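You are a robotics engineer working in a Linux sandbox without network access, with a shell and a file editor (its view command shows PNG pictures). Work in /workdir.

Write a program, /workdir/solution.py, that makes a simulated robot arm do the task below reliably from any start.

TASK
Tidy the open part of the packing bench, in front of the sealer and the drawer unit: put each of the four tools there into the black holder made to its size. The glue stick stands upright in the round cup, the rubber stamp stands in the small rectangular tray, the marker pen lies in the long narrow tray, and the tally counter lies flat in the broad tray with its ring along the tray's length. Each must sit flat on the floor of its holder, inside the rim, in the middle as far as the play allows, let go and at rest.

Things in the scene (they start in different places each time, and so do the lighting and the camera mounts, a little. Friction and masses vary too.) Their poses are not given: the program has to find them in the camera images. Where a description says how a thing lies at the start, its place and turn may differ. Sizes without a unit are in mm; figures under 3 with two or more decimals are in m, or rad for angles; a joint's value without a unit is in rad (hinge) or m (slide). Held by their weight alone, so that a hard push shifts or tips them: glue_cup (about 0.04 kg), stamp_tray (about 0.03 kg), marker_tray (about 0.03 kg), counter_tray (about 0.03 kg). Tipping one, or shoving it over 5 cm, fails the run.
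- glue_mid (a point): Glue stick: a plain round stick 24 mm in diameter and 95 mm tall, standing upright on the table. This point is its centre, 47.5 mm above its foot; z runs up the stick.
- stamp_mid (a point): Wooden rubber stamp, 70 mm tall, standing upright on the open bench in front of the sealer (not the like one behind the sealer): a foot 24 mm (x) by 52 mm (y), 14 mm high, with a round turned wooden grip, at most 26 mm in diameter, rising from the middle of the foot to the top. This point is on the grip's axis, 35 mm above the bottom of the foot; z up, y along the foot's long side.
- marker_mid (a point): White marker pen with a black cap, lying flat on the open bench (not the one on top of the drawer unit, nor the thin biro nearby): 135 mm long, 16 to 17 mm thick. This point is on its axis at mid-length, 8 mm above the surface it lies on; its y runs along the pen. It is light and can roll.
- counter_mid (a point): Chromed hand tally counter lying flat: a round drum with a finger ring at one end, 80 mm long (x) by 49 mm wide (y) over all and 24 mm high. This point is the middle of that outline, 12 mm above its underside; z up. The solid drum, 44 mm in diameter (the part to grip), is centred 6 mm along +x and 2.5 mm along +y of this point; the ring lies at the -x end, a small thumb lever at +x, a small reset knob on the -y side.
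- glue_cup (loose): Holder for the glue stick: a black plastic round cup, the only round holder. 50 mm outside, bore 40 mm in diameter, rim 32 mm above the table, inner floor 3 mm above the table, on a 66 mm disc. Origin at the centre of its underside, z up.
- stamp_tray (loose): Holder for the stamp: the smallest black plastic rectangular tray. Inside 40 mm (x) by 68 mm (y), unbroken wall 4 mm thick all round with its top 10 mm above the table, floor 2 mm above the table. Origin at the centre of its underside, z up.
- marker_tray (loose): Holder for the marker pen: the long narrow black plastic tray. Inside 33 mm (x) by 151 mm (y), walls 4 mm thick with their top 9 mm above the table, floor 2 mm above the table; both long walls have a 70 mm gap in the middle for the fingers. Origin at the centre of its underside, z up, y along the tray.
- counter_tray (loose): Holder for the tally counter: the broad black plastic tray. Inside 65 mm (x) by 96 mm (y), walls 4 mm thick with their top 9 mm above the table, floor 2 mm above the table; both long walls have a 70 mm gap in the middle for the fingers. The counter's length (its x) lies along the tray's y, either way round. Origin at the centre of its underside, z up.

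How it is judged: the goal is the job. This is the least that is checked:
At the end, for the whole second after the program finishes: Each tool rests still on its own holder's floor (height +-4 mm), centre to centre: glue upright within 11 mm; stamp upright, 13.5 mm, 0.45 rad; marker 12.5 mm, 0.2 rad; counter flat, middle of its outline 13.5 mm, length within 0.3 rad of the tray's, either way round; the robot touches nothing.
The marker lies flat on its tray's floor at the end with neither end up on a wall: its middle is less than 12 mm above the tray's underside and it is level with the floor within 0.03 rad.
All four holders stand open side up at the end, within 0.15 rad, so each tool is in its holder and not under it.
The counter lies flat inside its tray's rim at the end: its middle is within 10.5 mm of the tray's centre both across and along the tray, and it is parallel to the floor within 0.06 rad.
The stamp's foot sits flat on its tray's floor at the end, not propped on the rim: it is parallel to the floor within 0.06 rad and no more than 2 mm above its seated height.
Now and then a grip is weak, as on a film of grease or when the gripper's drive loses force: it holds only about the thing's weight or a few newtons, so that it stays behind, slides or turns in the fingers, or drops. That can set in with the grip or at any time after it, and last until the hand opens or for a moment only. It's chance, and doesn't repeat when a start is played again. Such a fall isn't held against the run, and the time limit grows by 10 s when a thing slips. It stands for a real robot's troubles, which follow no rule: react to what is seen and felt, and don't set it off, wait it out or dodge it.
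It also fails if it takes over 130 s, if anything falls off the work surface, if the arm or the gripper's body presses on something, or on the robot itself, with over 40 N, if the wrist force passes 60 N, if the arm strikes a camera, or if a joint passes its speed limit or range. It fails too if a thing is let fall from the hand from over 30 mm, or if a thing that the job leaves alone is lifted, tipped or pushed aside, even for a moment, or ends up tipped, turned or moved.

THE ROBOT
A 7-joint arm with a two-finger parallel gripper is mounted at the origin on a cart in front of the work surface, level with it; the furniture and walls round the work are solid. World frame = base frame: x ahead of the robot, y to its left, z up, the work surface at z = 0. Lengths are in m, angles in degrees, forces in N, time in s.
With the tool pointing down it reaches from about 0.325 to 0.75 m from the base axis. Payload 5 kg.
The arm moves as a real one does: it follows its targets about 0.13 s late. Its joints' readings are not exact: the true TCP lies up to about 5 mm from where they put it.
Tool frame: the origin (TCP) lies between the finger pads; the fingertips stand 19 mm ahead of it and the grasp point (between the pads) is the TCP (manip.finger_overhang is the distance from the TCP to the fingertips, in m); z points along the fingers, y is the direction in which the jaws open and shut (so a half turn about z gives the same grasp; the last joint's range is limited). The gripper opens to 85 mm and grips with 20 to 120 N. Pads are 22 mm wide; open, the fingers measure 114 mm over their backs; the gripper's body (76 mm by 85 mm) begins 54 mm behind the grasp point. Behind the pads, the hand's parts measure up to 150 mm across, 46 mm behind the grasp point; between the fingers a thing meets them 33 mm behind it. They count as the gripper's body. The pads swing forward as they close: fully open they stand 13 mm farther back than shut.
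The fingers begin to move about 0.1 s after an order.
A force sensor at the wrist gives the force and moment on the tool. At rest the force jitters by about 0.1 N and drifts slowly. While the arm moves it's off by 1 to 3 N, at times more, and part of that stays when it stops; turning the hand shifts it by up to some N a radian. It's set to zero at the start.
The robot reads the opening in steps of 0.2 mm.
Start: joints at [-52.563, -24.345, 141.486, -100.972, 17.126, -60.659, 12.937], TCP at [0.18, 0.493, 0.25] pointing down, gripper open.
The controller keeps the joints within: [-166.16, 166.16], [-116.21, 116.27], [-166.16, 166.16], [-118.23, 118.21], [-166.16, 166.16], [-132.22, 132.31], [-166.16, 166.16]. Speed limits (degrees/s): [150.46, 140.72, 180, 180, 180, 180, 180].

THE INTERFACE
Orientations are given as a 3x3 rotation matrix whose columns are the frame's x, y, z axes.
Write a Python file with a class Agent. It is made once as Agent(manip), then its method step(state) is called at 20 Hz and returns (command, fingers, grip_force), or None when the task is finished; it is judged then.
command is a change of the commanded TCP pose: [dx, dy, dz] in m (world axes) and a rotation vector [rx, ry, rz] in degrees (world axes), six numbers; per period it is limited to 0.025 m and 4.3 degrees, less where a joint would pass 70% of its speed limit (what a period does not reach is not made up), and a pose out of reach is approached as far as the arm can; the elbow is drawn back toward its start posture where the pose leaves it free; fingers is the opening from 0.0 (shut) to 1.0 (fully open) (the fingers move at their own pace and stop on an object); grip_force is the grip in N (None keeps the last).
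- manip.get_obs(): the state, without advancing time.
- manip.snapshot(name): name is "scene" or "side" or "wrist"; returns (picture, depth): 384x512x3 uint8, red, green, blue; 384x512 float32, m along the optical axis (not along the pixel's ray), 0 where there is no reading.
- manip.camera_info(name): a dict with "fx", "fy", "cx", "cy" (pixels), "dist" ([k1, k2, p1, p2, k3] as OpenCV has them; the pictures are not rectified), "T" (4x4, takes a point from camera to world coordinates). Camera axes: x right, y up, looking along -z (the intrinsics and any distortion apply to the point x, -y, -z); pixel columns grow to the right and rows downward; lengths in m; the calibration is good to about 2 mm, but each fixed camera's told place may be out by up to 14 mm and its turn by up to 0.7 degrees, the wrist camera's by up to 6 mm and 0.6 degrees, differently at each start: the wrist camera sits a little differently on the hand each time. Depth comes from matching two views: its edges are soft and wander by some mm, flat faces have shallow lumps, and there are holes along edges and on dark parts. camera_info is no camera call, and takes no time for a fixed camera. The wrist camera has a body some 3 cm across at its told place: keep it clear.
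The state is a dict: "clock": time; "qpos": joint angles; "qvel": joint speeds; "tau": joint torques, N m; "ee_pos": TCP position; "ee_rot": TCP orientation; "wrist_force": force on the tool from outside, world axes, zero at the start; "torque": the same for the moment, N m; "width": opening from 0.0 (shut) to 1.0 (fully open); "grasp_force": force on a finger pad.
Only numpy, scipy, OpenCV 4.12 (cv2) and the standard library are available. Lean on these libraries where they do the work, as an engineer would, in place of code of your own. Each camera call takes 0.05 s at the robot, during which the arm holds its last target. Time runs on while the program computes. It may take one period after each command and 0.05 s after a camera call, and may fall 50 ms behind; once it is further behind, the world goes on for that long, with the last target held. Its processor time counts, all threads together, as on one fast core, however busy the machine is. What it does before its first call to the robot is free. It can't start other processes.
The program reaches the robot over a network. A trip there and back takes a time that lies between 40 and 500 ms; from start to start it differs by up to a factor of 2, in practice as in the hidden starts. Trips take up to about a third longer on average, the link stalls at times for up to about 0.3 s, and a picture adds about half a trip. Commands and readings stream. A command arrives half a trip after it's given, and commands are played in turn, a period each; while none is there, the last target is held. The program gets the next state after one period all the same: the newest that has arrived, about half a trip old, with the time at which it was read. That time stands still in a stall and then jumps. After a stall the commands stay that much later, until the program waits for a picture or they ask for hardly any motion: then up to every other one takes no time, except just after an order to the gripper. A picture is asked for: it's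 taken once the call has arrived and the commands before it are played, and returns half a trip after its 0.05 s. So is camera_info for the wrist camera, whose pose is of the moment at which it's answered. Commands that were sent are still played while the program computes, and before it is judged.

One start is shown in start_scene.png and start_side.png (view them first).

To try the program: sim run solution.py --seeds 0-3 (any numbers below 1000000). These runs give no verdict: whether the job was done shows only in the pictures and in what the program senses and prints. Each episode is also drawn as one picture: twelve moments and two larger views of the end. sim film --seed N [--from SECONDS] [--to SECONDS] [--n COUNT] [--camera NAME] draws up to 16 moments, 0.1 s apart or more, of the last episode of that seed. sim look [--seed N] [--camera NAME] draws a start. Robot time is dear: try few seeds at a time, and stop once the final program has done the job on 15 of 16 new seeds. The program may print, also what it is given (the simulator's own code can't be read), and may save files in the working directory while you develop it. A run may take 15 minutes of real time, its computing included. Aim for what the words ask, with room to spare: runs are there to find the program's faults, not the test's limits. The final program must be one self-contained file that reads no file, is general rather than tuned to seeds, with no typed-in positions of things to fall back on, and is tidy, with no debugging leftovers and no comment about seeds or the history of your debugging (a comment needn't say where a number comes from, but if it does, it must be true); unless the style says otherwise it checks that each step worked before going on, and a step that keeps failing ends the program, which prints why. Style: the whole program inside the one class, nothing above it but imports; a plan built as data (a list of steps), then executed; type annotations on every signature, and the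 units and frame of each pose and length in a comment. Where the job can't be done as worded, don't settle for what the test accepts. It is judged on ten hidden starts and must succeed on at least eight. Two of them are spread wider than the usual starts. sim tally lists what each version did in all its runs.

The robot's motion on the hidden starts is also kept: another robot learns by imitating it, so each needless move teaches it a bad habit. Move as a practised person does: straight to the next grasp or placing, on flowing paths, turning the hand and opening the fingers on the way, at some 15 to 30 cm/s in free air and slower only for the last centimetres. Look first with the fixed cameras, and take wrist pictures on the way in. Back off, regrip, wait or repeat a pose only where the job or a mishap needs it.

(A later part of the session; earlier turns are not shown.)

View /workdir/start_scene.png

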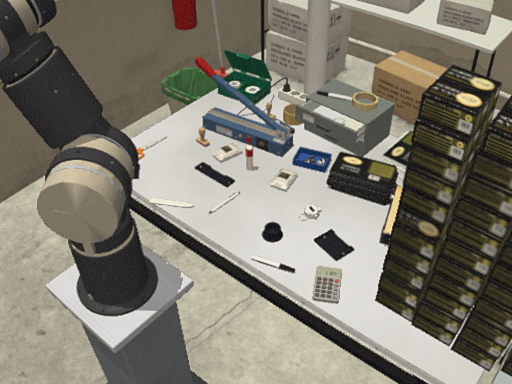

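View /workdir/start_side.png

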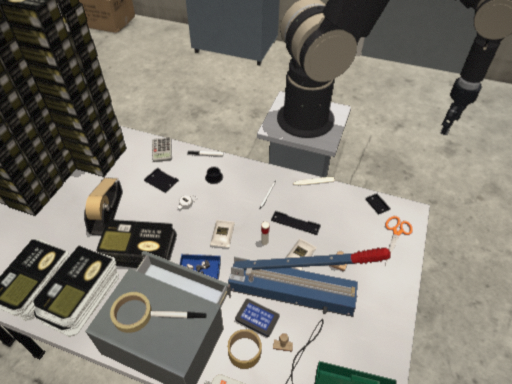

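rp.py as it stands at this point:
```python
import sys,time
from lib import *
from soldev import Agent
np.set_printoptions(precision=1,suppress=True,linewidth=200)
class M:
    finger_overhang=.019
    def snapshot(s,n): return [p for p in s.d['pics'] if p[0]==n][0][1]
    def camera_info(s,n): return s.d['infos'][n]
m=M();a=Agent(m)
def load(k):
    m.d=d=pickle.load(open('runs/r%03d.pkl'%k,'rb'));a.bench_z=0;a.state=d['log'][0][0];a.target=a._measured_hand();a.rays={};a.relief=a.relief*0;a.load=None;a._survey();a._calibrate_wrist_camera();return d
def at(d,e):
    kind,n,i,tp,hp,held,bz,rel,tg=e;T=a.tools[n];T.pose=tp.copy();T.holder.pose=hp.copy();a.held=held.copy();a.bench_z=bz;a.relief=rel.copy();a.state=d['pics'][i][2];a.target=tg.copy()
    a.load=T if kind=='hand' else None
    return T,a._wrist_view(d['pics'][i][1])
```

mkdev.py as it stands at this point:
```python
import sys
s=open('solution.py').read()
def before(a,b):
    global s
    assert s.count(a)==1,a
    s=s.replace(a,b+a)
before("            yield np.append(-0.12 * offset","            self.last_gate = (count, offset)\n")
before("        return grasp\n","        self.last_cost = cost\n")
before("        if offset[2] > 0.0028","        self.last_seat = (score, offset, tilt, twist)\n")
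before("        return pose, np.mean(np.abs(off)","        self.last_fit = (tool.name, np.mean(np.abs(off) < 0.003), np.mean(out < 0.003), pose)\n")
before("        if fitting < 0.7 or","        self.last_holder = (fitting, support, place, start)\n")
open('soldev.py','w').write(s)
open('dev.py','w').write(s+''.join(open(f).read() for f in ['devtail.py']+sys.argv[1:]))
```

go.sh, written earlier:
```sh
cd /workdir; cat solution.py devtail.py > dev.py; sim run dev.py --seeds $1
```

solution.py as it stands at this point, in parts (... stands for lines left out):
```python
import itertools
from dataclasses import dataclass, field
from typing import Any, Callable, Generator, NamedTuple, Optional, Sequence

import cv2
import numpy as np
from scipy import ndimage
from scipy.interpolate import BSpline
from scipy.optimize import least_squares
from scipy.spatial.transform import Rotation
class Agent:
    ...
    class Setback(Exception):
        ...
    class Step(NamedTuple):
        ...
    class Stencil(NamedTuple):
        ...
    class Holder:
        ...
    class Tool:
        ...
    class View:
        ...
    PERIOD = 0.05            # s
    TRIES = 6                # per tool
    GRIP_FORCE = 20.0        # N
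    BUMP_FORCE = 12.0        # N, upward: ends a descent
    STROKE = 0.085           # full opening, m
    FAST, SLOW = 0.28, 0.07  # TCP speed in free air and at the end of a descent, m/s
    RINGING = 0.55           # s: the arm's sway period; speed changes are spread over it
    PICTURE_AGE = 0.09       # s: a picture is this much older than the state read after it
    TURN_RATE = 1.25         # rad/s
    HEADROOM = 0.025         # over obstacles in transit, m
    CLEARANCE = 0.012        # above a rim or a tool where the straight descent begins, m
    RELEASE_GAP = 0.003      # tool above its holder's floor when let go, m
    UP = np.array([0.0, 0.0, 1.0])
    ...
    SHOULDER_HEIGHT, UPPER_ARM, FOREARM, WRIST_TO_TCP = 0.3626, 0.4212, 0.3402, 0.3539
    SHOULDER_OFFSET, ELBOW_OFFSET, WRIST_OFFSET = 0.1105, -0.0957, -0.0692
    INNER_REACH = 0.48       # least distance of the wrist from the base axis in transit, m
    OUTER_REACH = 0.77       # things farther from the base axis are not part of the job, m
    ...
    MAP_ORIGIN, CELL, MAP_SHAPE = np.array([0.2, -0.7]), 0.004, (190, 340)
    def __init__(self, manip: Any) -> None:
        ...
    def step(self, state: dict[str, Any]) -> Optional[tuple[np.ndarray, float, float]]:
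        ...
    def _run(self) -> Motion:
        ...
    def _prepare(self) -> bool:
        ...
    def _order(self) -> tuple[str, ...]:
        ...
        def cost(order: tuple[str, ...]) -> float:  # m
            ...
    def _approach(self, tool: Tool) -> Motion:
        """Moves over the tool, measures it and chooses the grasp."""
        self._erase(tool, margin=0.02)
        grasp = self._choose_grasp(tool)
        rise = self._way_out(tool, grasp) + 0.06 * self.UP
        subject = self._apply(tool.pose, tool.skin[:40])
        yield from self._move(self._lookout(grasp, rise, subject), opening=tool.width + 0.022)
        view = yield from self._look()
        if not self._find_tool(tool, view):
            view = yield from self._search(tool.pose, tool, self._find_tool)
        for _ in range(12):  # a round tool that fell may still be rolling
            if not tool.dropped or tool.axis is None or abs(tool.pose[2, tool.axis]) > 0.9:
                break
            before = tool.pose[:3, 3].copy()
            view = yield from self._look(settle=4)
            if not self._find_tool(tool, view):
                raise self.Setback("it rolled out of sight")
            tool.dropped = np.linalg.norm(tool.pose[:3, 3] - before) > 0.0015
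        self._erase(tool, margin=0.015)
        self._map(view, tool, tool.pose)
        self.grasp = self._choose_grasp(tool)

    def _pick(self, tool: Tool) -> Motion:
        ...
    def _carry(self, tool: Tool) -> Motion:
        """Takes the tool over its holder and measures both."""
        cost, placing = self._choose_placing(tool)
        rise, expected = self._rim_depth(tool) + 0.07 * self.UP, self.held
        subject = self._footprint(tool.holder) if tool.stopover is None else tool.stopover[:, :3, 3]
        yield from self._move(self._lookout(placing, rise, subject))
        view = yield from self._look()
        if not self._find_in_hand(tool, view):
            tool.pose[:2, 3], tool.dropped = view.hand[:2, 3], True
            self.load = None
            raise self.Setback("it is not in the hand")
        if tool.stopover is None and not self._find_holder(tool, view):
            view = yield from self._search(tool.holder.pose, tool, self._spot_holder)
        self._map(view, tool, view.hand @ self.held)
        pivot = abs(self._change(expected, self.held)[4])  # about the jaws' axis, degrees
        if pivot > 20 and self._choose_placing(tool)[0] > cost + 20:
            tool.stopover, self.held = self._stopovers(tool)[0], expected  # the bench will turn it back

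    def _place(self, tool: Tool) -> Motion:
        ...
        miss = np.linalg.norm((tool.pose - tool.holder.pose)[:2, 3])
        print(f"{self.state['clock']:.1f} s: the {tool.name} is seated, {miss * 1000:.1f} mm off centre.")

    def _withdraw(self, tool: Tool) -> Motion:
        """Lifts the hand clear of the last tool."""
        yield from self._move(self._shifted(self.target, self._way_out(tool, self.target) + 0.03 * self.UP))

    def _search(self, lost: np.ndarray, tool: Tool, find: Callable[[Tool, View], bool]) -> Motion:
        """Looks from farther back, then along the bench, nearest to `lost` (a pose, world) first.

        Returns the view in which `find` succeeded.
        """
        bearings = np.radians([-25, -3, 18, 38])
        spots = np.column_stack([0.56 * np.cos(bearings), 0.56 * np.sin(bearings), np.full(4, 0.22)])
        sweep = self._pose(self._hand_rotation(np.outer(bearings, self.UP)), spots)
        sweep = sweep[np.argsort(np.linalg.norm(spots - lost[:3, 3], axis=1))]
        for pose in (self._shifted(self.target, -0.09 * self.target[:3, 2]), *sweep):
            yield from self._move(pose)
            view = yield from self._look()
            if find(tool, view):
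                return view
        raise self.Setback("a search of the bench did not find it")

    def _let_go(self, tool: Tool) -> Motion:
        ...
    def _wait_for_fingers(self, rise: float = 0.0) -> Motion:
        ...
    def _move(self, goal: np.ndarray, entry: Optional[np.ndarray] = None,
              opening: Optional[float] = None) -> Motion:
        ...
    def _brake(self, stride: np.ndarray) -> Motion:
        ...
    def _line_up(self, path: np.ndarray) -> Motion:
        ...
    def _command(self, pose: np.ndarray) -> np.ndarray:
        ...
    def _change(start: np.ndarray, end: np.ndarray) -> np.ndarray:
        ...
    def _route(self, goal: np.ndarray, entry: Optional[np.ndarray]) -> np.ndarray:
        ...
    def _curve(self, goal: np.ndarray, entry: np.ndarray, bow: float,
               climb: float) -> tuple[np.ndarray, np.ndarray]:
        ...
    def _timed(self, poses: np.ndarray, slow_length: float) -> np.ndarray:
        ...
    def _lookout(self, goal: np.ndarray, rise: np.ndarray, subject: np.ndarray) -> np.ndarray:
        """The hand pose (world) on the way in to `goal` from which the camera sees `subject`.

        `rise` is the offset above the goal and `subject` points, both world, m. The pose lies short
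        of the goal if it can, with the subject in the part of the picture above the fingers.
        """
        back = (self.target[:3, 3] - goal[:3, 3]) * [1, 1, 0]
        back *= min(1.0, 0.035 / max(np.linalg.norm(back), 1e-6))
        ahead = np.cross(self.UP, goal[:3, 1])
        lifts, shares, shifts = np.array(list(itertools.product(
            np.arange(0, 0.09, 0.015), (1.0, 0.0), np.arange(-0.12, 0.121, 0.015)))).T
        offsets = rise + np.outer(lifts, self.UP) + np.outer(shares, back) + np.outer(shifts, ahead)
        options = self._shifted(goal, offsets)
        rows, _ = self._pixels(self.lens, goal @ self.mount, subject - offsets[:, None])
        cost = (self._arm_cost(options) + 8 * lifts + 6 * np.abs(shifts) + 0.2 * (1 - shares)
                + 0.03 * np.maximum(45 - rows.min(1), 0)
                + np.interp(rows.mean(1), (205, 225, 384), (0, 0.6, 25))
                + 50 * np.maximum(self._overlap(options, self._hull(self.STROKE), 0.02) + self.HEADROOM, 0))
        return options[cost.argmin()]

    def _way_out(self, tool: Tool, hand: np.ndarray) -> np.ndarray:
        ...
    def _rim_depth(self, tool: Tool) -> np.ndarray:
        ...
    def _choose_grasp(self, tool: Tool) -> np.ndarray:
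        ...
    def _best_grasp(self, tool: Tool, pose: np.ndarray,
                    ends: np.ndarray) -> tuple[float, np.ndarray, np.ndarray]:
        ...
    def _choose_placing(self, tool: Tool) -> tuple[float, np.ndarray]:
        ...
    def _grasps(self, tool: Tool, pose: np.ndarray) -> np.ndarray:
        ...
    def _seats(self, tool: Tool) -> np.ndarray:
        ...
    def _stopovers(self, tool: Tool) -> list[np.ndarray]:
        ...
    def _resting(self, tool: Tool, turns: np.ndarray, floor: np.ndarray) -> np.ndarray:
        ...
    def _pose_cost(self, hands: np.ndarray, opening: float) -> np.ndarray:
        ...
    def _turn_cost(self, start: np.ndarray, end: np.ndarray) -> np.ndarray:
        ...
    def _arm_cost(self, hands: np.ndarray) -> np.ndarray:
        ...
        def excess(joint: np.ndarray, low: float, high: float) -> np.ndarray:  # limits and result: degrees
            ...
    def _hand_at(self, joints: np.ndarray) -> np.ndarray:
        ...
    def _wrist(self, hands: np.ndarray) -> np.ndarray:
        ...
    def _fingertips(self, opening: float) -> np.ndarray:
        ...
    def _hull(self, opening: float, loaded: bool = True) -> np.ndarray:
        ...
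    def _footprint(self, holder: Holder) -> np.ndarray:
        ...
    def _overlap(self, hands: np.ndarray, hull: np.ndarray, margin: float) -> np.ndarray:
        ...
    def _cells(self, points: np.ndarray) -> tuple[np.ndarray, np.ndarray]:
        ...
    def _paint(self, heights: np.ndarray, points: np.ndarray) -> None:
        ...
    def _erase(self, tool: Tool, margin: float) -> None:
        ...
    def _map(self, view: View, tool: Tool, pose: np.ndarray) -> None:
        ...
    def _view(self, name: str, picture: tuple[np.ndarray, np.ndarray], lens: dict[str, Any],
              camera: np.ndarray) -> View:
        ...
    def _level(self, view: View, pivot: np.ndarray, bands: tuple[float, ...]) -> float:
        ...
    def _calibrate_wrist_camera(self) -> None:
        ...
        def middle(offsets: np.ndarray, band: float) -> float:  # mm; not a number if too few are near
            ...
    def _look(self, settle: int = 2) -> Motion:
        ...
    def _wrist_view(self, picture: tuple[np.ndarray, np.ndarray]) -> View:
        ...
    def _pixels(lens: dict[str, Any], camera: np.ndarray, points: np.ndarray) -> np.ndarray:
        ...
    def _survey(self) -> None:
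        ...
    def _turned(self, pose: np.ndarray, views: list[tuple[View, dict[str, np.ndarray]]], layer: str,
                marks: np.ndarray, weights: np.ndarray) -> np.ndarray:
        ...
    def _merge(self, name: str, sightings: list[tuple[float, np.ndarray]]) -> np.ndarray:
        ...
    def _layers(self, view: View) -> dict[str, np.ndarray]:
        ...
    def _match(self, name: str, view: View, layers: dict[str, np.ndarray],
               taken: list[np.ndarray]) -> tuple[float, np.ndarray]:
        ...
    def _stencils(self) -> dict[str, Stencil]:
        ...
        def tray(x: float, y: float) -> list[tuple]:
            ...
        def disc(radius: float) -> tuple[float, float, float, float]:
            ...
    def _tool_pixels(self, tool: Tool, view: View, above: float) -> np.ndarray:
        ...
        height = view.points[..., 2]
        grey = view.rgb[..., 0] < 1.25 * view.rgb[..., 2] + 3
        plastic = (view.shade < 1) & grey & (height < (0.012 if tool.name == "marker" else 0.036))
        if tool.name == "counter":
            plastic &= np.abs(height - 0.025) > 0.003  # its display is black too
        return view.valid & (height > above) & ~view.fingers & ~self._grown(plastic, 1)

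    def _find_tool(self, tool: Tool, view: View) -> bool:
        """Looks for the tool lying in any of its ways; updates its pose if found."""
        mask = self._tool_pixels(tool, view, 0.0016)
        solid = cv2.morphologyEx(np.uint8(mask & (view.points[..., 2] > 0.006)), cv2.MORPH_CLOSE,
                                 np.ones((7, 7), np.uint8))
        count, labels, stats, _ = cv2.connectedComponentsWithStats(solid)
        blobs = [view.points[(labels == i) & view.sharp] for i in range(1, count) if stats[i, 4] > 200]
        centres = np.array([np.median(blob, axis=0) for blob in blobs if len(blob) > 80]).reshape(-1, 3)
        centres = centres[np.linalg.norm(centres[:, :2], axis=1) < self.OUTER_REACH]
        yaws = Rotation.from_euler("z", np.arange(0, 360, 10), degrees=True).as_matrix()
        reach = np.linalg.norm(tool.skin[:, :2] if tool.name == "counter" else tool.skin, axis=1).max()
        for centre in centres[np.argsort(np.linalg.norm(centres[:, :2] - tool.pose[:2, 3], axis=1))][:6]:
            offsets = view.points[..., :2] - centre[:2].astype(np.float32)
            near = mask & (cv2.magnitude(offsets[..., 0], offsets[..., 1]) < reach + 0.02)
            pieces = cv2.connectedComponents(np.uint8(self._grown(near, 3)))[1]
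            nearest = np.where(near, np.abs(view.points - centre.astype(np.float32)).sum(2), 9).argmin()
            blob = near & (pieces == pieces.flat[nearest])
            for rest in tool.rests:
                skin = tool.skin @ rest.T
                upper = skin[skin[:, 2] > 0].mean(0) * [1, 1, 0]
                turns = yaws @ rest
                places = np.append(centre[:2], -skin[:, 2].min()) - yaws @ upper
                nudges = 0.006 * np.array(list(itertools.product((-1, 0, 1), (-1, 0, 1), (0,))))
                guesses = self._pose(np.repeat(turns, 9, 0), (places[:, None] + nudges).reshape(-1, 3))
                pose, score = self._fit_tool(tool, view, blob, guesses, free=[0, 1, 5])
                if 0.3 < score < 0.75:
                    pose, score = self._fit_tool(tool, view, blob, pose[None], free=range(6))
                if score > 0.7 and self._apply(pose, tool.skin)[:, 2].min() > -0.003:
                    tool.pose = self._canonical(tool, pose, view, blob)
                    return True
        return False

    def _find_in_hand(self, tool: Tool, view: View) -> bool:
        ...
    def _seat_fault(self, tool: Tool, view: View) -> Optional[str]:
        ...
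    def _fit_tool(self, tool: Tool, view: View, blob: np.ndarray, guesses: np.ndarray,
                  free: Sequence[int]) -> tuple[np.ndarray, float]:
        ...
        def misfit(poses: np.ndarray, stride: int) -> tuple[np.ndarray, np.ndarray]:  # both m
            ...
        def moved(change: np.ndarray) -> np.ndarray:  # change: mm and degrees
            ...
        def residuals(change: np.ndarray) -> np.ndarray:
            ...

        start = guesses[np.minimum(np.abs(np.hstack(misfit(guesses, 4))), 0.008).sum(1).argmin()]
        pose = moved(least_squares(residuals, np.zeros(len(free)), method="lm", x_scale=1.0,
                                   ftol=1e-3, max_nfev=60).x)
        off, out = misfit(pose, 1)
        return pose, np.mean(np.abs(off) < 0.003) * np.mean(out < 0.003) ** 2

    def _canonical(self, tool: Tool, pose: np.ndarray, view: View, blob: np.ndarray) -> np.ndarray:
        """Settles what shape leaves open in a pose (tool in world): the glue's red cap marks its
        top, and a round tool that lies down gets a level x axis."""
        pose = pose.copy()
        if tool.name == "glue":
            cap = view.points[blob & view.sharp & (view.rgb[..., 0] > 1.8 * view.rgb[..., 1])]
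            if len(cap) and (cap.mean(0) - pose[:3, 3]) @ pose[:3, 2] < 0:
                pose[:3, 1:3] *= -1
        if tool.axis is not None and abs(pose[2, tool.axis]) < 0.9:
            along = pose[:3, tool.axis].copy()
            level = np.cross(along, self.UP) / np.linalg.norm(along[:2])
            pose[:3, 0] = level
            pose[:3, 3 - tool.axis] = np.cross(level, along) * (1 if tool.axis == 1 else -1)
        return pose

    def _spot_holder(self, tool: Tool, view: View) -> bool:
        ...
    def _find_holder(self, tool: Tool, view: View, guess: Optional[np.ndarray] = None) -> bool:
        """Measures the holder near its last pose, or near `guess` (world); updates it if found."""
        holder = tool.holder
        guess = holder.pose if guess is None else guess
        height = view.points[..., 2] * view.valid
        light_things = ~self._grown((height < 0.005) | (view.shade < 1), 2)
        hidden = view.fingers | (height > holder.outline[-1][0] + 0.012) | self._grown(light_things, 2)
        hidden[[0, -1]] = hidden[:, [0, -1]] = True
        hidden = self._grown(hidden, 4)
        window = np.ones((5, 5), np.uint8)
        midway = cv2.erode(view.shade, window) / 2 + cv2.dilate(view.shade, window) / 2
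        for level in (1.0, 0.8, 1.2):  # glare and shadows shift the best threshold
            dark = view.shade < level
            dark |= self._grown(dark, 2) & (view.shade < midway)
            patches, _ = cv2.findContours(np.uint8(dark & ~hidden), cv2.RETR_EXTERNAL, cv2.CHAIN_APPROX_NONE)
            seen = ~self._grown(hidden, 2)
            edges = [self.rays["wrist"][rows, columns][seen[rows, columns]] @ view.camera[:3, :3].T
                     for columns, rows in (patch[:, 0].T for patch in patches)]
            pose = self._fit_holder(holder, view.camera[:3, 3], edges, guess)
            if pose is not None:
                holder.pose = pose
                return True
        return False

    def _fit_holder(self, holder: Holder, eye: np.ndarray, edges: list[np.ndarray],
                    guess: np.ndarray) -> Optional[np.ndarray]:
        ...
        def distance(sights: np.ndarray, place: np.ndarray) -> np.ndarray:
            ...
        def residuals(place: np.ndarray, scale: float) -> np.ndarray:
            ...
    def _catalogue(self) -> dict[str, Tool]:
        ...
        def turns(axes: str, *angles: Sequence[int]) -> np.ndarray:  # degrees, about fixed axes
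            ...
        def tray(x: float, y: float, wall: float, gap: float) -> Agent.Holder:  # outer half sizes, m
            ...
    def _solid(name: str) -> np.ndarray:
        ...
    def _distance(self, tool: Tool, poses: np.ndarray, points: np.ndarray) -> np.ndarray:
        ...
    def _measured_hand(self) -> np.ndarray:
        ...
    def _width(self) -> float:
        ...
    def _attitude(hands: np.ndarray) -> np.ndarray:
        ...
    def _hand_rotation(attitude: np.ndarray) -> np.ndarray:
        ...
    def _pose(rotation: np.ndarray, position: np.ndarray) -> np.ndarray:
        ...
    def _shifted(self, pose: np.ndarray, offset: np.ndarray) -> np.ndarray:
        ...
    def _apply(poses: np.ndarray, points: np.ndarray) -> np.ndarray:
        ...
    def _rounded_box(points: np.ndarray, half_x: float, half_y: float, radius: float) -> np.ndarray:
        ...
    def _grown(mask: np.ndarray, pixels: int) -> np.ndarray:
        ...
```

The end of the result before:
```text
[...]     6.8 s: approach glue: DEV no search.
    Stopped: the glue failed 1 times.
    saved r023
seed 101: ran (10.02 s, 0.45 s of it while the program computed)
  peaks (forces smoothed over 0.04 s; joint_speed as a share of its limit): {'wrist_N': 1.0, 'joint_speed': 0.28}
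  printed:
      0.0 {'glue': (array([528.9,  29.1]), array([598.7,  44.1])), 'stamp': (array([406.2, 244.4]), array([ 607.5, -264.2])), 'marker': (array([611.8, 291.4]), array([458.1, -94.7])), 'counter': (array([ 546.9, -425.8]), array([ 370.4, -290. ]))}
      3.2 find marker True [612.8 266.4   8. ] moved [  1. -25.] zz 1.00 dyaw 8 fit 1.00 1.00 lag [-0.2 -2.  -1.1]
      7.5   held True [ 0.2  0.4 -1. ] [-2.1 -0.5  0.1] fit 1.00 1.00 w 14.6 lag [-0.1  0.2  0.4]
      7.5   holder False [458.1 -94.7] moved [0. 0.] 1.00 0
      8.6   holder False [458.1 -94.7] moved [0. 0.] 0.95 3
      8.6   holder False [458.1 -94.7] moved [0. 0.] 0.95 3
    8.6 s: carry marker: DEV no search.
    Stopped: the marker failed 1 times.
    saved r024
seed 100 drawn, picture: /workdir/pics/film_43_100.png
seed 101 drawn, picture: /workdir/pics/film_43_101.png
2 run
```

```bash
cd /workdir && python3 show.py 23; cp pics/o.png pics/o23.png; python3 show.py 24; python3 -c "
import cv2,numpy as np
cv2.imwrite('pics/o.png',np.vstack([cv2.imread('pics/o23.png'),cv2.imread('pics/o.png')]))"
cat > t1.py <<'EOF'
from rp import *
d=load(23)
for e in d['ev']:
    T,v=at(d,e);f=a._fit_tool
    def ff(tool,view,blob,g,free):
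        p,s=f(tool,view,blob,g,free);print('  ',list(free),p[:3,3]*1000,'zz %.2f'%p[2,2],'s %.2f'%s,a.last_fit[1:3],blob.sum(),'low %.1f'%(a._apply(p,tool.skin)[:,2].min()*1000));return p,s
    a._fit_tool=ff;print(a._find_tool(T,v),a.bench_z,d['pics'][e[2]][2]['qpos']);del a._fit_tool
EOF
python3 t1.py
```

View /workdir/pics/o.png

```text
   [0, 1, 5] [ 341.6 -505.    47.5] zz 1.00 s 0.11 (np.float64(0.455), np.float64(0.49)) 1475 low 0.0
   [0, 1, 5] [ 348.3 -499.2   12. ] zz 0.00 s 0.32 (np.float64(0.455), np.float64(0.835)) 1475 low 0.0
   [0, 1, 2, 3, 4, 5] [ 364.5 -495.7    5.7] zz 0.00 s 0.91 (np.float64(0.94), np.float64(0.985)) 1475 low -6.6
False 0.0011326058195052474 [-157.4  -52.2  135.5 -113.1  -18.   -19.8  -80.1]
   [0, 1, 5] [ 349.5 -492.9   47.5] zz 1.00 s 0.06 (np.float64(0.1825), np.float64(0.58)) 1882 low 0.0
   [0, 1, 5] [ 366.1 -483.7   12. ] zz 0.00 s 0.47 (np.float64(0.54), np.float64(0.935)) 1882 low 0.0
   [0, 1, 2, 3, 4, 5] [ 364.6 -492.9    5.6] zz -0.01 s 0.76 (np.float64(0.88), np.float64(0.93)) 1882 low -7.2
False 0.0011712463568757396 [-145.2  -44.2  127.3 -115.2  -12.1  -29.3  -86.6]
```

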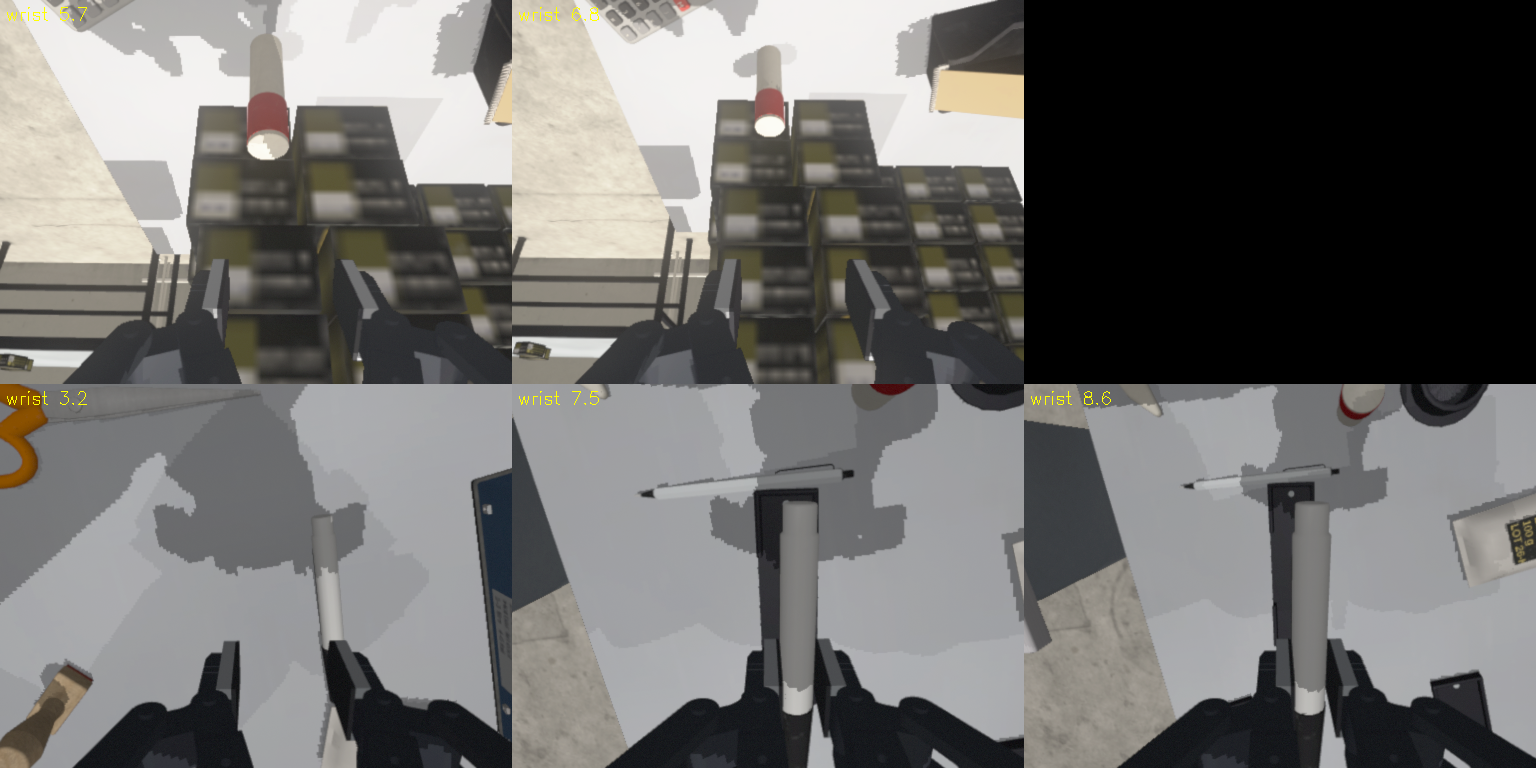

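```bash
cd /workdir && cat > early2.py <<'EOF'
    def _order(s): return ('marker',)
    TRIES = 1
EOF
bash go.sh 101 early2.py; python3 show.py 25; cat t_hold.py
```

View /workdir/pics/o.png

```text
seed 101: ran (14.83 s, 0.52 s of it while the program computed)
  peaks (forces smoothed over 0.04 s; joint_speed as a share of its limit): {'wrist_N': 1.22, 'joint_speed': 0.37}
  printed:
      3.3 find marker True [612.4 266.7   8. ] moved [  0.7 -24.7] zz 1.00 dyaw 8 fit 1.00 1.00 lag [-0.3 -1.7 -1.1]
      5.1     ~force 5.0 -> 21.7 w 14.6 z 23
      7.7   held True [-0.2  0.5 -0. ] [-2.9 -0.5  0.1] fit 1.00 1.00 w 14.6 lag [-0.   0.2  0.5]
      7.7   holder False [458.1 -94.7] moved [0. 0.] 1.00 0
      8.8   holder False [458.1 -94.7] moved [0. 0.] 1.00 0
      8.8   holder False [458.1 -94.7] moved [0. 0.] 1.00 0
     11.0   holder True [ 455.9 -101.1] moved [-2.2 -6.4] 1.00 17
     13.5   holder True [458.2 -89.7] moved [ 2.3 11.4] 0.93 37
     13.5   seat 0.91 [-4.4 -9.2 -1.3] tilt 0.003 twist 0.044 lean 3 q [-148.  -43.  164. -115.   28.  -28.  -88.] lag [0.6 0.4 0.9]
    13.5 s: place marker: it sits 10 mm off centre, turned 0.04 rad.
    Stopped: the marker failed 1 times.
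    saved r025
seed 101 drawn, picture: /workdir/pics/film_44_101.png
1 run
from rp import *
ims=[]
for k in map(int,sys.argv[1:]):
    d=load(k);seen=set()
    for e in d['ev']:
        if e[0]!='hand' or e[1] in seen: continue
        seen.add(e[1]);T,v=at(d,e);a.last_holder=(0,0,np.zeros(3));ok=a._find_holder(T,v);f,n,pl=a.last_holder[:3]
        print(k,e[1],ok,'%.2f'%f,n,pl[:2]*1000,np.degrees(pl[2]).round(1))
        P=a._pose(cv2.Rodrigues(np.array([0,0,pl[2]]))[0],np.r_[pl[:2],0]);r,c=a._pixels(v.lens,v.camera,P[:3,3]).astype(int)
        S=3;o=cv2.resize(((v.rgb[:,:,::-1]/255.)**.6*255).astype(np.uint8),None,fx=S,fy=S)
        for z,hx,hy,rad in T.holder.outline:
            t=np.linspace(0,6.283,40);q=np.c_[rad*np.cos(t),rad*np.sin(t),t*0+z] if rad else np.array([[hx,hy,z],[-hx,hy,z],[-hx,-hy,z],[hx,-hy,z]])
            cv2.polylines(o,[((a._pixels(v.lens,v.camera,a._apply(P,q))[::-1].T+.5)*S).astype(int)],True,(0,255,0) if ok else (0,0,255))
        o=np.pad(o,((400,400),(400,400),(0,0)));r=np.clip(r,0,383);c=np.clip(c,0,511);ims.append(o[r*S+200:r*S+600,c*S+200:c*S+600])
while len(ims)%5: ims.append(ims[0]*0)
cv2.imwrite('pics/o.png',np.vstack([np.hstack(ims[i:i+5]) for i in range(0,len(ims),5)]))
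```

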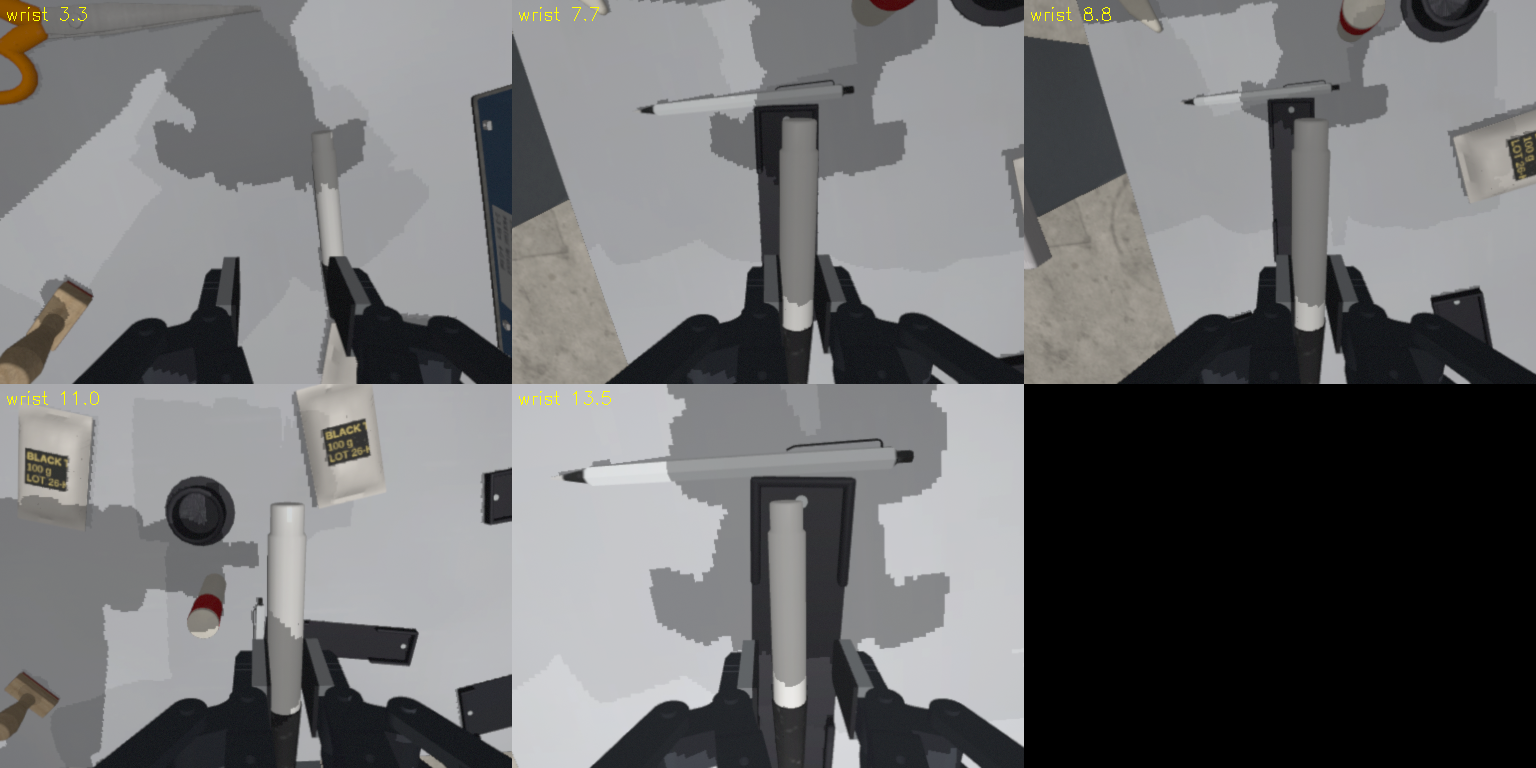

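```bash
cd /workdir && cp solution.py sol_v12.py && cp soldev.py soldev12.py && cat > p18.py <<'EOF'
s=open('solution.py').read()
def rep(a,b,n=1):
    global s
    assert s.count(a)==n,(a,s.count(a))
    s=s.replace(a,b)
def between(a,b): return s[s.index(a):s.index(b,s.index(a))]
rep(between('''        self._erase(tool, margin=0.02)
        grasp =''','        for _ in range(12):'),'''        view = yield from self._look_at_tool(tool)
        if not self._find_tool(tool, view):
            yield from self._search(tool.pose, tool, self._find_tool)
            view = yield from self._look_at_tool(tool)
            if not self._find_tool(tool, view):
                raise self.Setback("it does not show from close by")
''')
rep(between('''        cost, placing = self._choose_placing(tool)
''','        self._map(view, tool, view.hand @ self.held)'),'''        cost, expected = self._choose_placing(tool)[0], self.held
        view = yield from self._look_at_place(tool)
        if tool.stopover is None and not self._find_holder(tool, view):
            yield from self._search(tool.holder.pose, tool, self._spot_holder)
            view = yield from self._look_at_place(tool)
            self._find_holder(tool, view)  # more exact from here; failing that, the search's pose stands
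''')
rep('''    def _search(self, lost''','''    def _look_at_tool(self, tool: Tool) -> Motion:
        """Moves toward the grasp, opening the fingers, and returns a picture of the tool."""
        self._erase(tool, margin=0.02)
        grasp = self._choose_grasp(tool)
        rise = self._way_out(tool, grasp) + 0.06 * self.UP
        subject = self._apply(tool.pose, tool.skin[:40])
        yield from self._move(self._lookout(grasp, rise, subject), opening=tool.width + 0.022)
        return (yield from self._look())

    def _look_at_place(self, tool: Tool) -> Motion:
        """Moves toward the placing, measures the tool in the hand and returns the picture."""
        rise = self._rim_depth(tool) + 0.07 * self.UP
        subject = self._footprint(tool.holder) if tool.stopover is None else tool.stopover[:, :3, 3]
        yield from self._move(self._lookout(self._choose_placing(tool)[1], rise, subject))
        view = yield from self._look()
        if not self._find_in_hand(tool, view):
            tool.pose[:2, 3], tool.dropped = view.hand[:2, 3], True
            self.load = None
            raise self.Setback("it is not in the hand")
        return view

    def _search(self, lost''')
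rep('''        """Looks from farther back, then along the bench, nearest to `lost` (a pose, world) first.

        Returns the view in which `find` succeeded.
        """''','''        """Looks from farther back, then along the bench, nearest to `lost` (a pose, world) first,
        until `find` succeeds."""''')
rep('''            view = yield from self._look()
            if find(tool, view):
                return view
''','''            if find(tool, (yield from self._look())):
                return
''')
rep(between('''        of the goal if it can, with the subject''','        return options[cost.argmin()]'),'''        of the goal if it can, with the subject above the fingers in the picture and clear of any load.
        """
        back = (self.target[:3, 3] - goal[:3, 3]) * [1, 1, 0]
        back *= min(1.0, 0.035 / max(np.linalg.norm(back), 1e-6))
        ahead = np.cross(self.UP, goal[:3, 1])
        axes = np.stack([ahead, np.cross(self.UP, ahead), self.UP])
        shifts = np.mgrid[-0.12:0.121:0.015, -0.036:0.037:0.018, 0:0.09:0.015].reshape(3, -1).T @ axes
        options = self._shifted(goal, rise + shifts)
        rows, columns = self._pixels(self.lens, goal @ self.mount, subject - rise - shifts[:, None])
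        cost = (self._arm_cost(options) + 8 * shifts[:, 2]
                + 6 * np.linalg.norm((shifts - back)[:, :2], axis=1)
                + 0.03 * np.maximum(45 - rows.min(1), 0)
                + np.interp(rows.mean(1), (205, 225, 384), (0, 0.6, 25))
                + 50 * np.maximum(self._overlap(options, self._hull(self.STROKE), 0.02) + self.HEADROOM, 0))
        if self.load:
            load = self._pixels(self.lens, self.mount, self._apply(self.held, self.load.skin[:60]))
            (top, left), right = load.min(1) - 12, load[1].max() + 12
            cost += 1.5 * ((rows > top) & (columns > left) & (columns < right)).mean(1)
''')
# segmentation
rep(between('''        mask = self._tool_pixels(tool, view, 0.0016)
''','''            for rest in tool.rests:'''),'''        yaws = Rotation.from_euler("z", np.arange(0, 360, 10), degrees=True).as_matrix()
        for centre, blob in self._blobs(tool, view):
''')
rep('''                if score > 0.7 and self._apply(pose, tool.skin)[:, 2].min() > -0.003:
''','''                if score > 0.7 and self._apply(pose, tool.skin)[:, 2].min() > -0.003:
''')
rep('''    def _find_tool(self''','''    def _blobs(self, tool: Tool, view: View) -> Iterator[tuple[np.ndarray, np.ndarray]]:
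        """Centre (world, m) and pixels of the things in view that may be the tool, nearest to its
        last place first. Things are told apart both in the picture and as seen from above."""
        mask = self._tool_pixels(tool, view, 0.0016)
        solid = mask & (view.points[..., 2] > 0.006)
        rows, columns = self._cells(view.points)
        cover = np.zeros(self.MAP_SHAPE, bool)
        cover[rows[solid & view.sharp], columns[solid & view.sharp]] = True
        from_above = cv2.connectedComponents(np.uint8(self._grown(cover, 2)))[1][rows, columns]
        closed = cv2.morphologyEx(np.uint8(solid), cv2.MORPH_CLOSE, np.ones((7, 7), np.uint8))
        things = (cv2.connectedComponents(closed)[1] * 1000 + from_above)[solid & view.sharp]
        labels, sizes = np.unique(things, return_counts=True)
        labels, points = labels[sizes > 150], view.points[solid & view.sharp]
        centres = np.array([np.median(points[things == label], axis=0) for label in labels]).reshape(-1, 3)
        reach = np.linalg.norm(tool.skin[:, :2] if tool.name == "counter" else tool.skin, axis=1).max()
        for index in np.argsort(np.linalg.norm(centres[:, :2] - tool.pose[:2, 3], axis=1))[:6]:
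            offsets = view.points - centres[index].astype(np.float32)
            near = (mask & (cv2.magnitude(offsets[..., 0], offsets[..., 1]) < reach + 0.02)
                    & ((from_above == 0) | (from_above == labels[index] % 1000)))
            pieces = cv2.connectedComponents(np.uint8(self._grown(near, 3)))[1]
            blob = near & (pieces == pieces.flat[np.where(near, np.abs(offsets).sum(2), 9).argmin()])
            lacks_cap = tool.name == "glue" and len(self._red_points(view, blob)) < 30
            if np.linalg.norm(centres[index, :2]) < self.OUTER_REACH and not lacks_cap:
                yield centres[index], blob

    @staticmethod
    def _red_points(view: View, blob: np.ndarray) -> np.ndarray:
        """Points (world, m) of a blob of pixels that have the colour of the glue's cap."""
        return view.points[blob & view.sharp & (view.rgb[..., 0] > 1.5 * view.rgb[..., 1])]

    def _find_tool(self''')
rep('''            cap = view.points[blob & view.sharp & (view.rgb[..., 0] > 1.8 * view.rgb[..., 1])]
            if len(cap) and (cap.mean(0) - pose[:3, 3]) @ pose[:3, 2] < 0:
                pose[:3, 1:3] *= -1
''','''            if (self._red_points(view, blob).mean(0) - pose[:3, 3]) @ pose[:3, 2] < 0:
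                pose[:3, 1:3] *= -1
''')
rep("Generator, NamedTuple","Generator, Iterator, NamedTuple")
rep("(height < 0.005) | (view.shade < 1)","(height < 0.012) | (view.shade < 1)")
open('solution.py','w').write(s)
EOF
python3 p18.py; python3 mkdev.py
cat > t_reg.py <<'EOF'
from rp import *
import soldev12,copy
b=soldev12.Agent(m);n=0;ta=tb=0
for k in [k for k in range(1,40) if k!=17]:
    try: d=load(k)
    except FileNotFoundError: break
    b.rays=a.rays;b.lens=a.lens;b.mount=a.mount
    for e in d['ev']:
        try: T,v=at(d,e)
        except a.Setback: continue
        b.state=a.state;b.relief=a.relief;b.held=a.held;b.target=a.target;U=copy.copy(T);U.pose=T.pose.copy();U.holder=copy.copy(T.holder);n+=1
        if e[0]=='tool':
            t=time.process_time();o=a._find_tool(T,v);ta+=time.process_time()-t;t=time.process_time();p=b._find_tool(U,v);tb+=time.process_time()-t;df=np.linalg.norm((T.pose-U.pose)[:3,3])
            if T.name=='glue' and o: print('   red',k,len(a._red_points(v,next(a._blobs(T,v))[1])),end='')
            if o!=p or df>.001 or not o: print('\n',k,e[:3],o,p,'%.1f'%(df*1000),T.pose[:3,3]*1000)
        else:
            a.last_holder=b.last_holder=(0,0);o=a._find_holder(T,v);p=b._find_holder(U,v);df=np.linalg.norm((T.holder.pose-U.holder.pose)[:3,3])
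            if o!=p or df>.001: print('\n',k,e[:3],o,p,'%.1f'%(df*1000),'%.2f %d'%a.last_holder[:2],'%.2f %d'%b.last_holder[:2],T.holder.pose[:2,3]*1000)
print(n,ta,tb)
EOF
python3 t_reg.py
```

```text

 1 ('tool', 'glue', 7) False True 6.0 [637.9   6.8  47.5]
   red 2 150   red 3 166   red 4 488
 5 ('tool', 'marker', 6) True True 6.7 [ 642.1 -271.8    8. ]

 5 ('tool', 'glue', 9) False True 5.3 [ 580.4 -408.6   47.5]
   red 6 294   red 7 82
 7 ('tool', 'marker', 9) True True 3.2 [ 529.2 -145.9    8. ]
   red 8 87
 9 ('tool', 'glue', 9) False True 5.8 [659.5  22.1  47.5]
   red 10 763   red 11 40   red 12 234   red 13 729   red 14 943   red 15 179   red 16 462   red 18 153   red 18 928   red 18 918   red 19 156   red 19 915   red 19 924
 20 ('tool', 'glue', 3) False True 34.2 [484.7 227.5  47.5]
   red 20 896   red 20 957   red 21 177   red 21 982   red 21 965   red 22 202   red 22 939   red 22 956   red 22 1240   red 23 1279
 23 ('tool', 'glue', 3) True False 9.0 [ 457.8 -543.    47.5]
   red 23 554
 23 ('tool', 'glue', 4) True False 10.1 [ 457.2 -542.    47.5]

 24 ('hand', 'marker', 4) True False 4.3 0.72 35 1.00 0 [457.8 -90.4]

 25 ('hand', 'marker', 4) True False 4.2 0.72 35 1.00 0 [457.8 -90.5]
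287 4.060494351000002 2.913408540999986
```

```bash
cd /workdir && cat > p19.py <<'EOF'
s=open('solution.py').read()
def rep(a,b,n=1):
    global s
    assert s.count(a)==n,(a,s.count(a))
    s=s.replace(a,b)
def between(a,b): return s[s.index(a):s.index(b,s.index(a))]
rep('''            lacks_cap = tool.name == "glue" and len(self._red_points(view, blob)) < 30
            if np.linalg.norm(centres[index, :2]) < self.OUTER_REACH and not lacks_cap:
''','''            if np.linalg.norm(centres[index, :2]) < self.OUTER_REACH:
''')
rep(between('''    @staticmethod
    def _red_points''','    def _find_tool(self'),'')
rep('''                if score > 0.7 and self._apply(pose, tool.skin)[:, 2].min() > -0.003:
                    tool.pose = self._canonical(tool, pose, view, blob)
                    return True
''','''                if score < 0.7 or self._apply(pose, tool.skin)[:, 2].min() < -0.003:
                    continue
                if tool.name == "glue" and abs(pose[2, 2]) < 0.9:  # toppled: the red cap marks its top
                    cap = view.points[blob & view.sharp & (view.rgb[..., 0] > 1.5 * view.rgb[..., 1])]
                    if len(cap) < 60:
                        continue
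                    pose[:3, 1:3] *= np.sign((cap.mean(0) - pose[:3, 3]) @ pose[:3, 2])
                tool.pose = self._unrolled(tool, pose)
                return True
''')
rep(between('    def _canonical(','        if tool.axis is not None and abs(pose[2, tool.axis]) < 0.9:'),'''    def _unrolled(self, tool: Tool, pose: np.ndarray) -> np.ndarray:
        """A pose (tool in world) in which a round tool that lies down has a level x axis."""
        pose = pose.copy()
''')
open('solution.py','w').write(s)
EOF
python3 p19.py; python3 mkdev.py; sed -i '/red/d' t_reg.py; python3 t_reg.py
cat > t2.py <<'EOF'
from rp import *
ims=[]
for k,i in ((5,6),(7,9)):
    d=load(k);e=[e for e in d['ev'] if e[2]==i][0];T,v=at(d,e);c,b=next(a._blobs(T,v));a._find_tool(T,v)
    o=((v.rgb[:,:,::-1]/255.)**.6*255).astype(np.uint8);o2=o.copy();o2[b]=(0,255,0);o2[b&v.sharp]=(0,150,0)
    for p in a._pixels(v.lens,v.camera,a._apply(T.pose,T.skin[:300]))[::-1].T.astype(int): cv2.circle(o,tuple(p),0,(0,0,255))
    ims.append(np.hstack([o,o2]))
d=load(24);T,v=at(d,d['ev'][1]);f=a._fit_holder;o=((v.rgb[:,:,::-1]/255.)**.6*255).astype(np.uint8)
def ff(h,eye,edges,g):
    for p in a._pixels(v.lens,v.camera,eye+.1*np.concatenate(edges))[::-1].T.round().astype(int): cv2.circle(o,tuple(p),0,(0,0,255))
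    return f(h,eye,edges,g)
a._fit_holder=ff;a._find_holder(T,v);ims.append(cv2.resize(o[50:242,:],None,fx=2,fy=2))
cv2.imwrite('pics/o.png',np.vstack(ims))
EOF
python3 t2.py
```

View /workdir/pics/o.png

```text

 5 ('tool', 'marker', 6) True True 6.7 [ 642.1 -271.8    8. ]

 7 ('tool', 'marker', 9) True True 3.2 [ 529.2 -145.9    8. ]

 23 ('tool', 'glue', 3) True False 9.0 [ 457.8 -543.    47.5]

 23 ('tool', 'glue', 4) True False 10.1 [ 457.2 -542.    47.5]

 24 ('hand', 'marker', 4) True False 4.3 0.72 35 1.00 0 [457.8 -90.4]

 25 ('hand', 'marker', 4) True False 4.2 0.72 35 1.00 0 [457.8 -90.5]
287 3.9052329239999923 2.817046897000017
```

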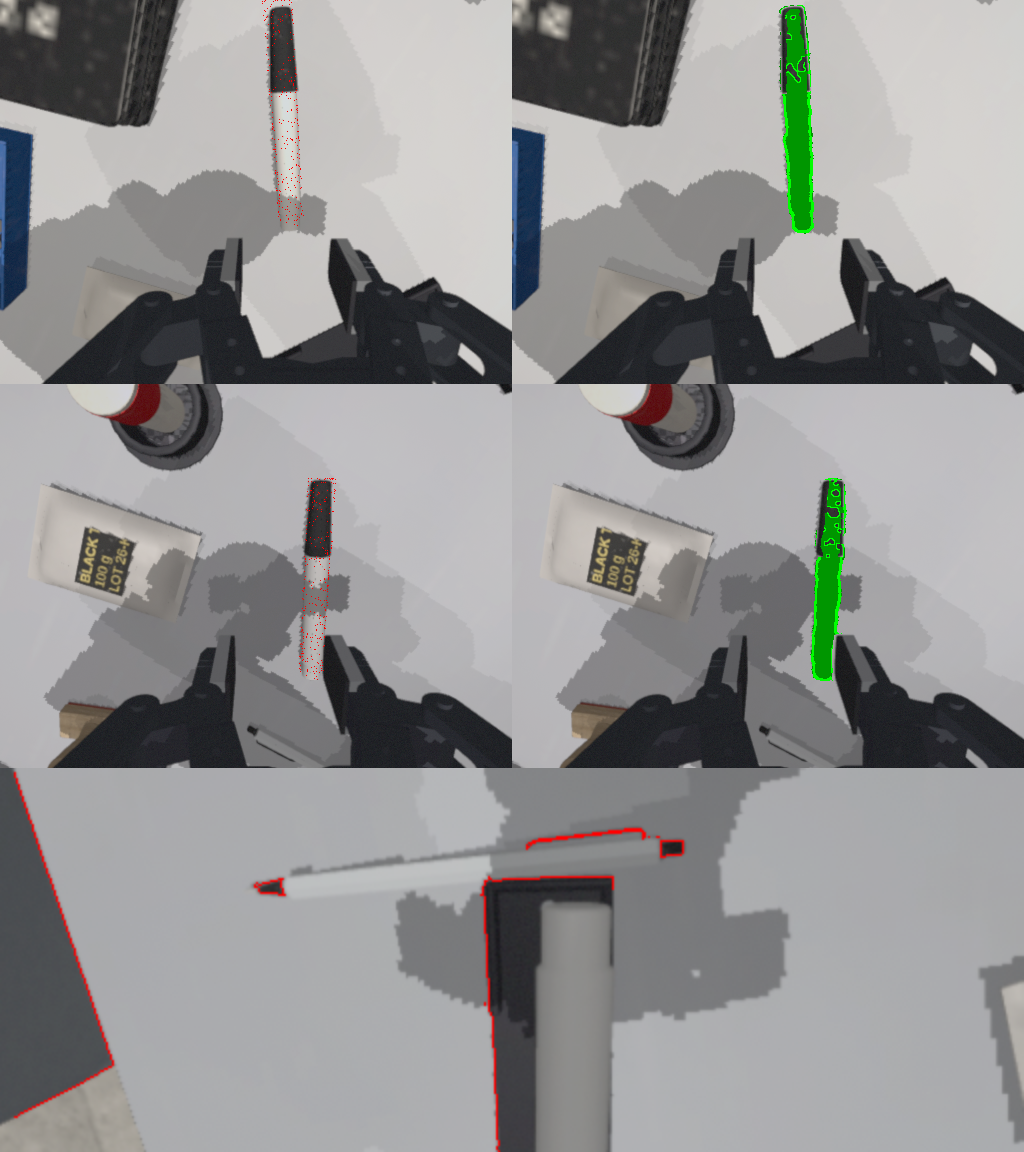

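```bash
cd /workdir && python3 - <<'EOF'
s=open('solution.py').read()
a='''for columns, rows in (patch[:, 0].T for patch in patches)]'''
assert a in s
s=s.replace(a,'''for columns, rows in (patch[:, 0].T for patch in patches if cv2.contourArea(patch) > 200)]''')
open('solution.py','w').write(s)
EOF
python3 mkdev.py; python3 t_reg.py
cat > t_lo.py <<'EOF'
from rp import *
import soldev12
b=soldev12.Agent(m)
for k in (13,14,15,16,19,20,25):
    d=load(k);b.lens=a.lens;b.mount=a.mount;prev=None
    for e in d['ev']:
        if e[0]=='tool': prev=e[8]
        if e[0]!='hand': continue
        T,v=at(d,e);T.stopover=None;a.target=b.target=prev;b.relief=a.relief;b.load=T;b.held=a.held;g=a._choose_placing(T)[1];r=a._rim_depth(T)+.07*a.UP;s=a._footprint(T.holder)
        t=time.process_time();n=a._lookout(g,r,s);t=time.process_time()-t;o=b._lookout(g,r,s);back=(prev-g)[:2,3];back/=np.linalg.norm(back);B=np.array([[back[0],back[1],0],[-back[1],back[0],0],[0,0,1]])
        print(k,T.name,B@((n-g)[:3,3]-r)*1000,B@((o-g)[:3,3]-r)*1000,'%.3f'%t)
EOF
python3 t_lo.py
```

```text

 5 ('tool', 'marker', 6) True True 6.7 [ 642.1 -271.8    8. ]

 7 ('tool', 'marker', 9) True True 3.2 [ 529.2 -145.9    8. ]

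 18 ('seat', 'glue', 17) True False 1.1 0.86 12 0.45 3 [603.2 279.6]

 23 ('tool', 'glue', 3) True False 9.0 [ 457.8 -543.    47.5]

 23 ('tool', 'glue', 4) True False 10.1 [ 457.2 -542.    47.5]

 24 ('hand', 'marker', 4) True False 8.3 1.00 30 1.00 0 [ 456.1 -102.8]

 25 ('hand', 'marker', 4) True False 8.4 1.00 31 1.00 0 [ 456.1 -102.9]
287 4.09306836700001 2.8673279079999756
13 counter [ 36.6 -44.5   0. ] [ 35.2 -15.    0. ] 0.032
13 marker [ 24.5 -30.4  15. ] [ 6.2 -8.4  0. ] 0.008
13 glue [ 0.6 23.4  0. ] [ 1.2 29.8  0. ] 0.008
13 stamp [ 35.2 -30.9  -0. ] [35.  0. -0.] 0.008
14 stamp [33.5 32.8 -0. ] [35.  0. -0.] 0.032
14 glue [47.8 -7.9  0. ] [35. -0.  0.] 0.009
14 marker [ 29.6 -20.1   0. ] [ 26.6 -12.3   0. ] 0.009
14 counter [ 4.  17.5  0. ] [20.4  3.3  0. ] 0.009
15 marker [-25.5 -25.4   0. ] [24.4 10.6  0. ] 0.031
15 stamp [ 22.3 -41.2   0. ] [35. -0.  0.] 0.008
15 counter [29.2 -6.9  0. ] [35. -0.  0.] 0.008
15 glue [34.   8.3  0. ] [35. -0.  0.] 0.008
16 counter [32.  34.2  0. ] [35.  0.  0.] 0.033
16 glue [31.  18.3  0. ] [35.  0.  0.] 0.009
16 stamp [-4.4 23.   0. ] [35. -0.  0.] 0.009
16 marker [-8.6 21.8  0. ] [-14.2   4.7   0. ] 0.009
19 counter [ 34.6 -60.8  30. ] [ 33.2 -75.    0. ] 0.032
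19 glue [124.2  16.2  -0. ] [138.6 -16.9  -0. ] 0.008
19 marker [-27.5 -23.2   0. ] [25.3 11.5  0. ] 0.008
19 stamp [-81.  -95.5   0. ] [ -48. -110.    0.] 0.008
20 glue [-20.3 119.6  75. ] [ -2. 105.  60.] 0.022
20 marker [30.5 35.6 -0. ] [35. -0. -0.] 0.009
20 counter [ 36.1 -29.8   0. ] [35.  0.  0.] 0.008
20 stamp [-25.7 -41.1  -0. ] [22.9 -8.9 -0. ] 0.008
25 marker [  4.2 -35.5   0. ] [ 5.4 -3.5  0. ] 0.032
```

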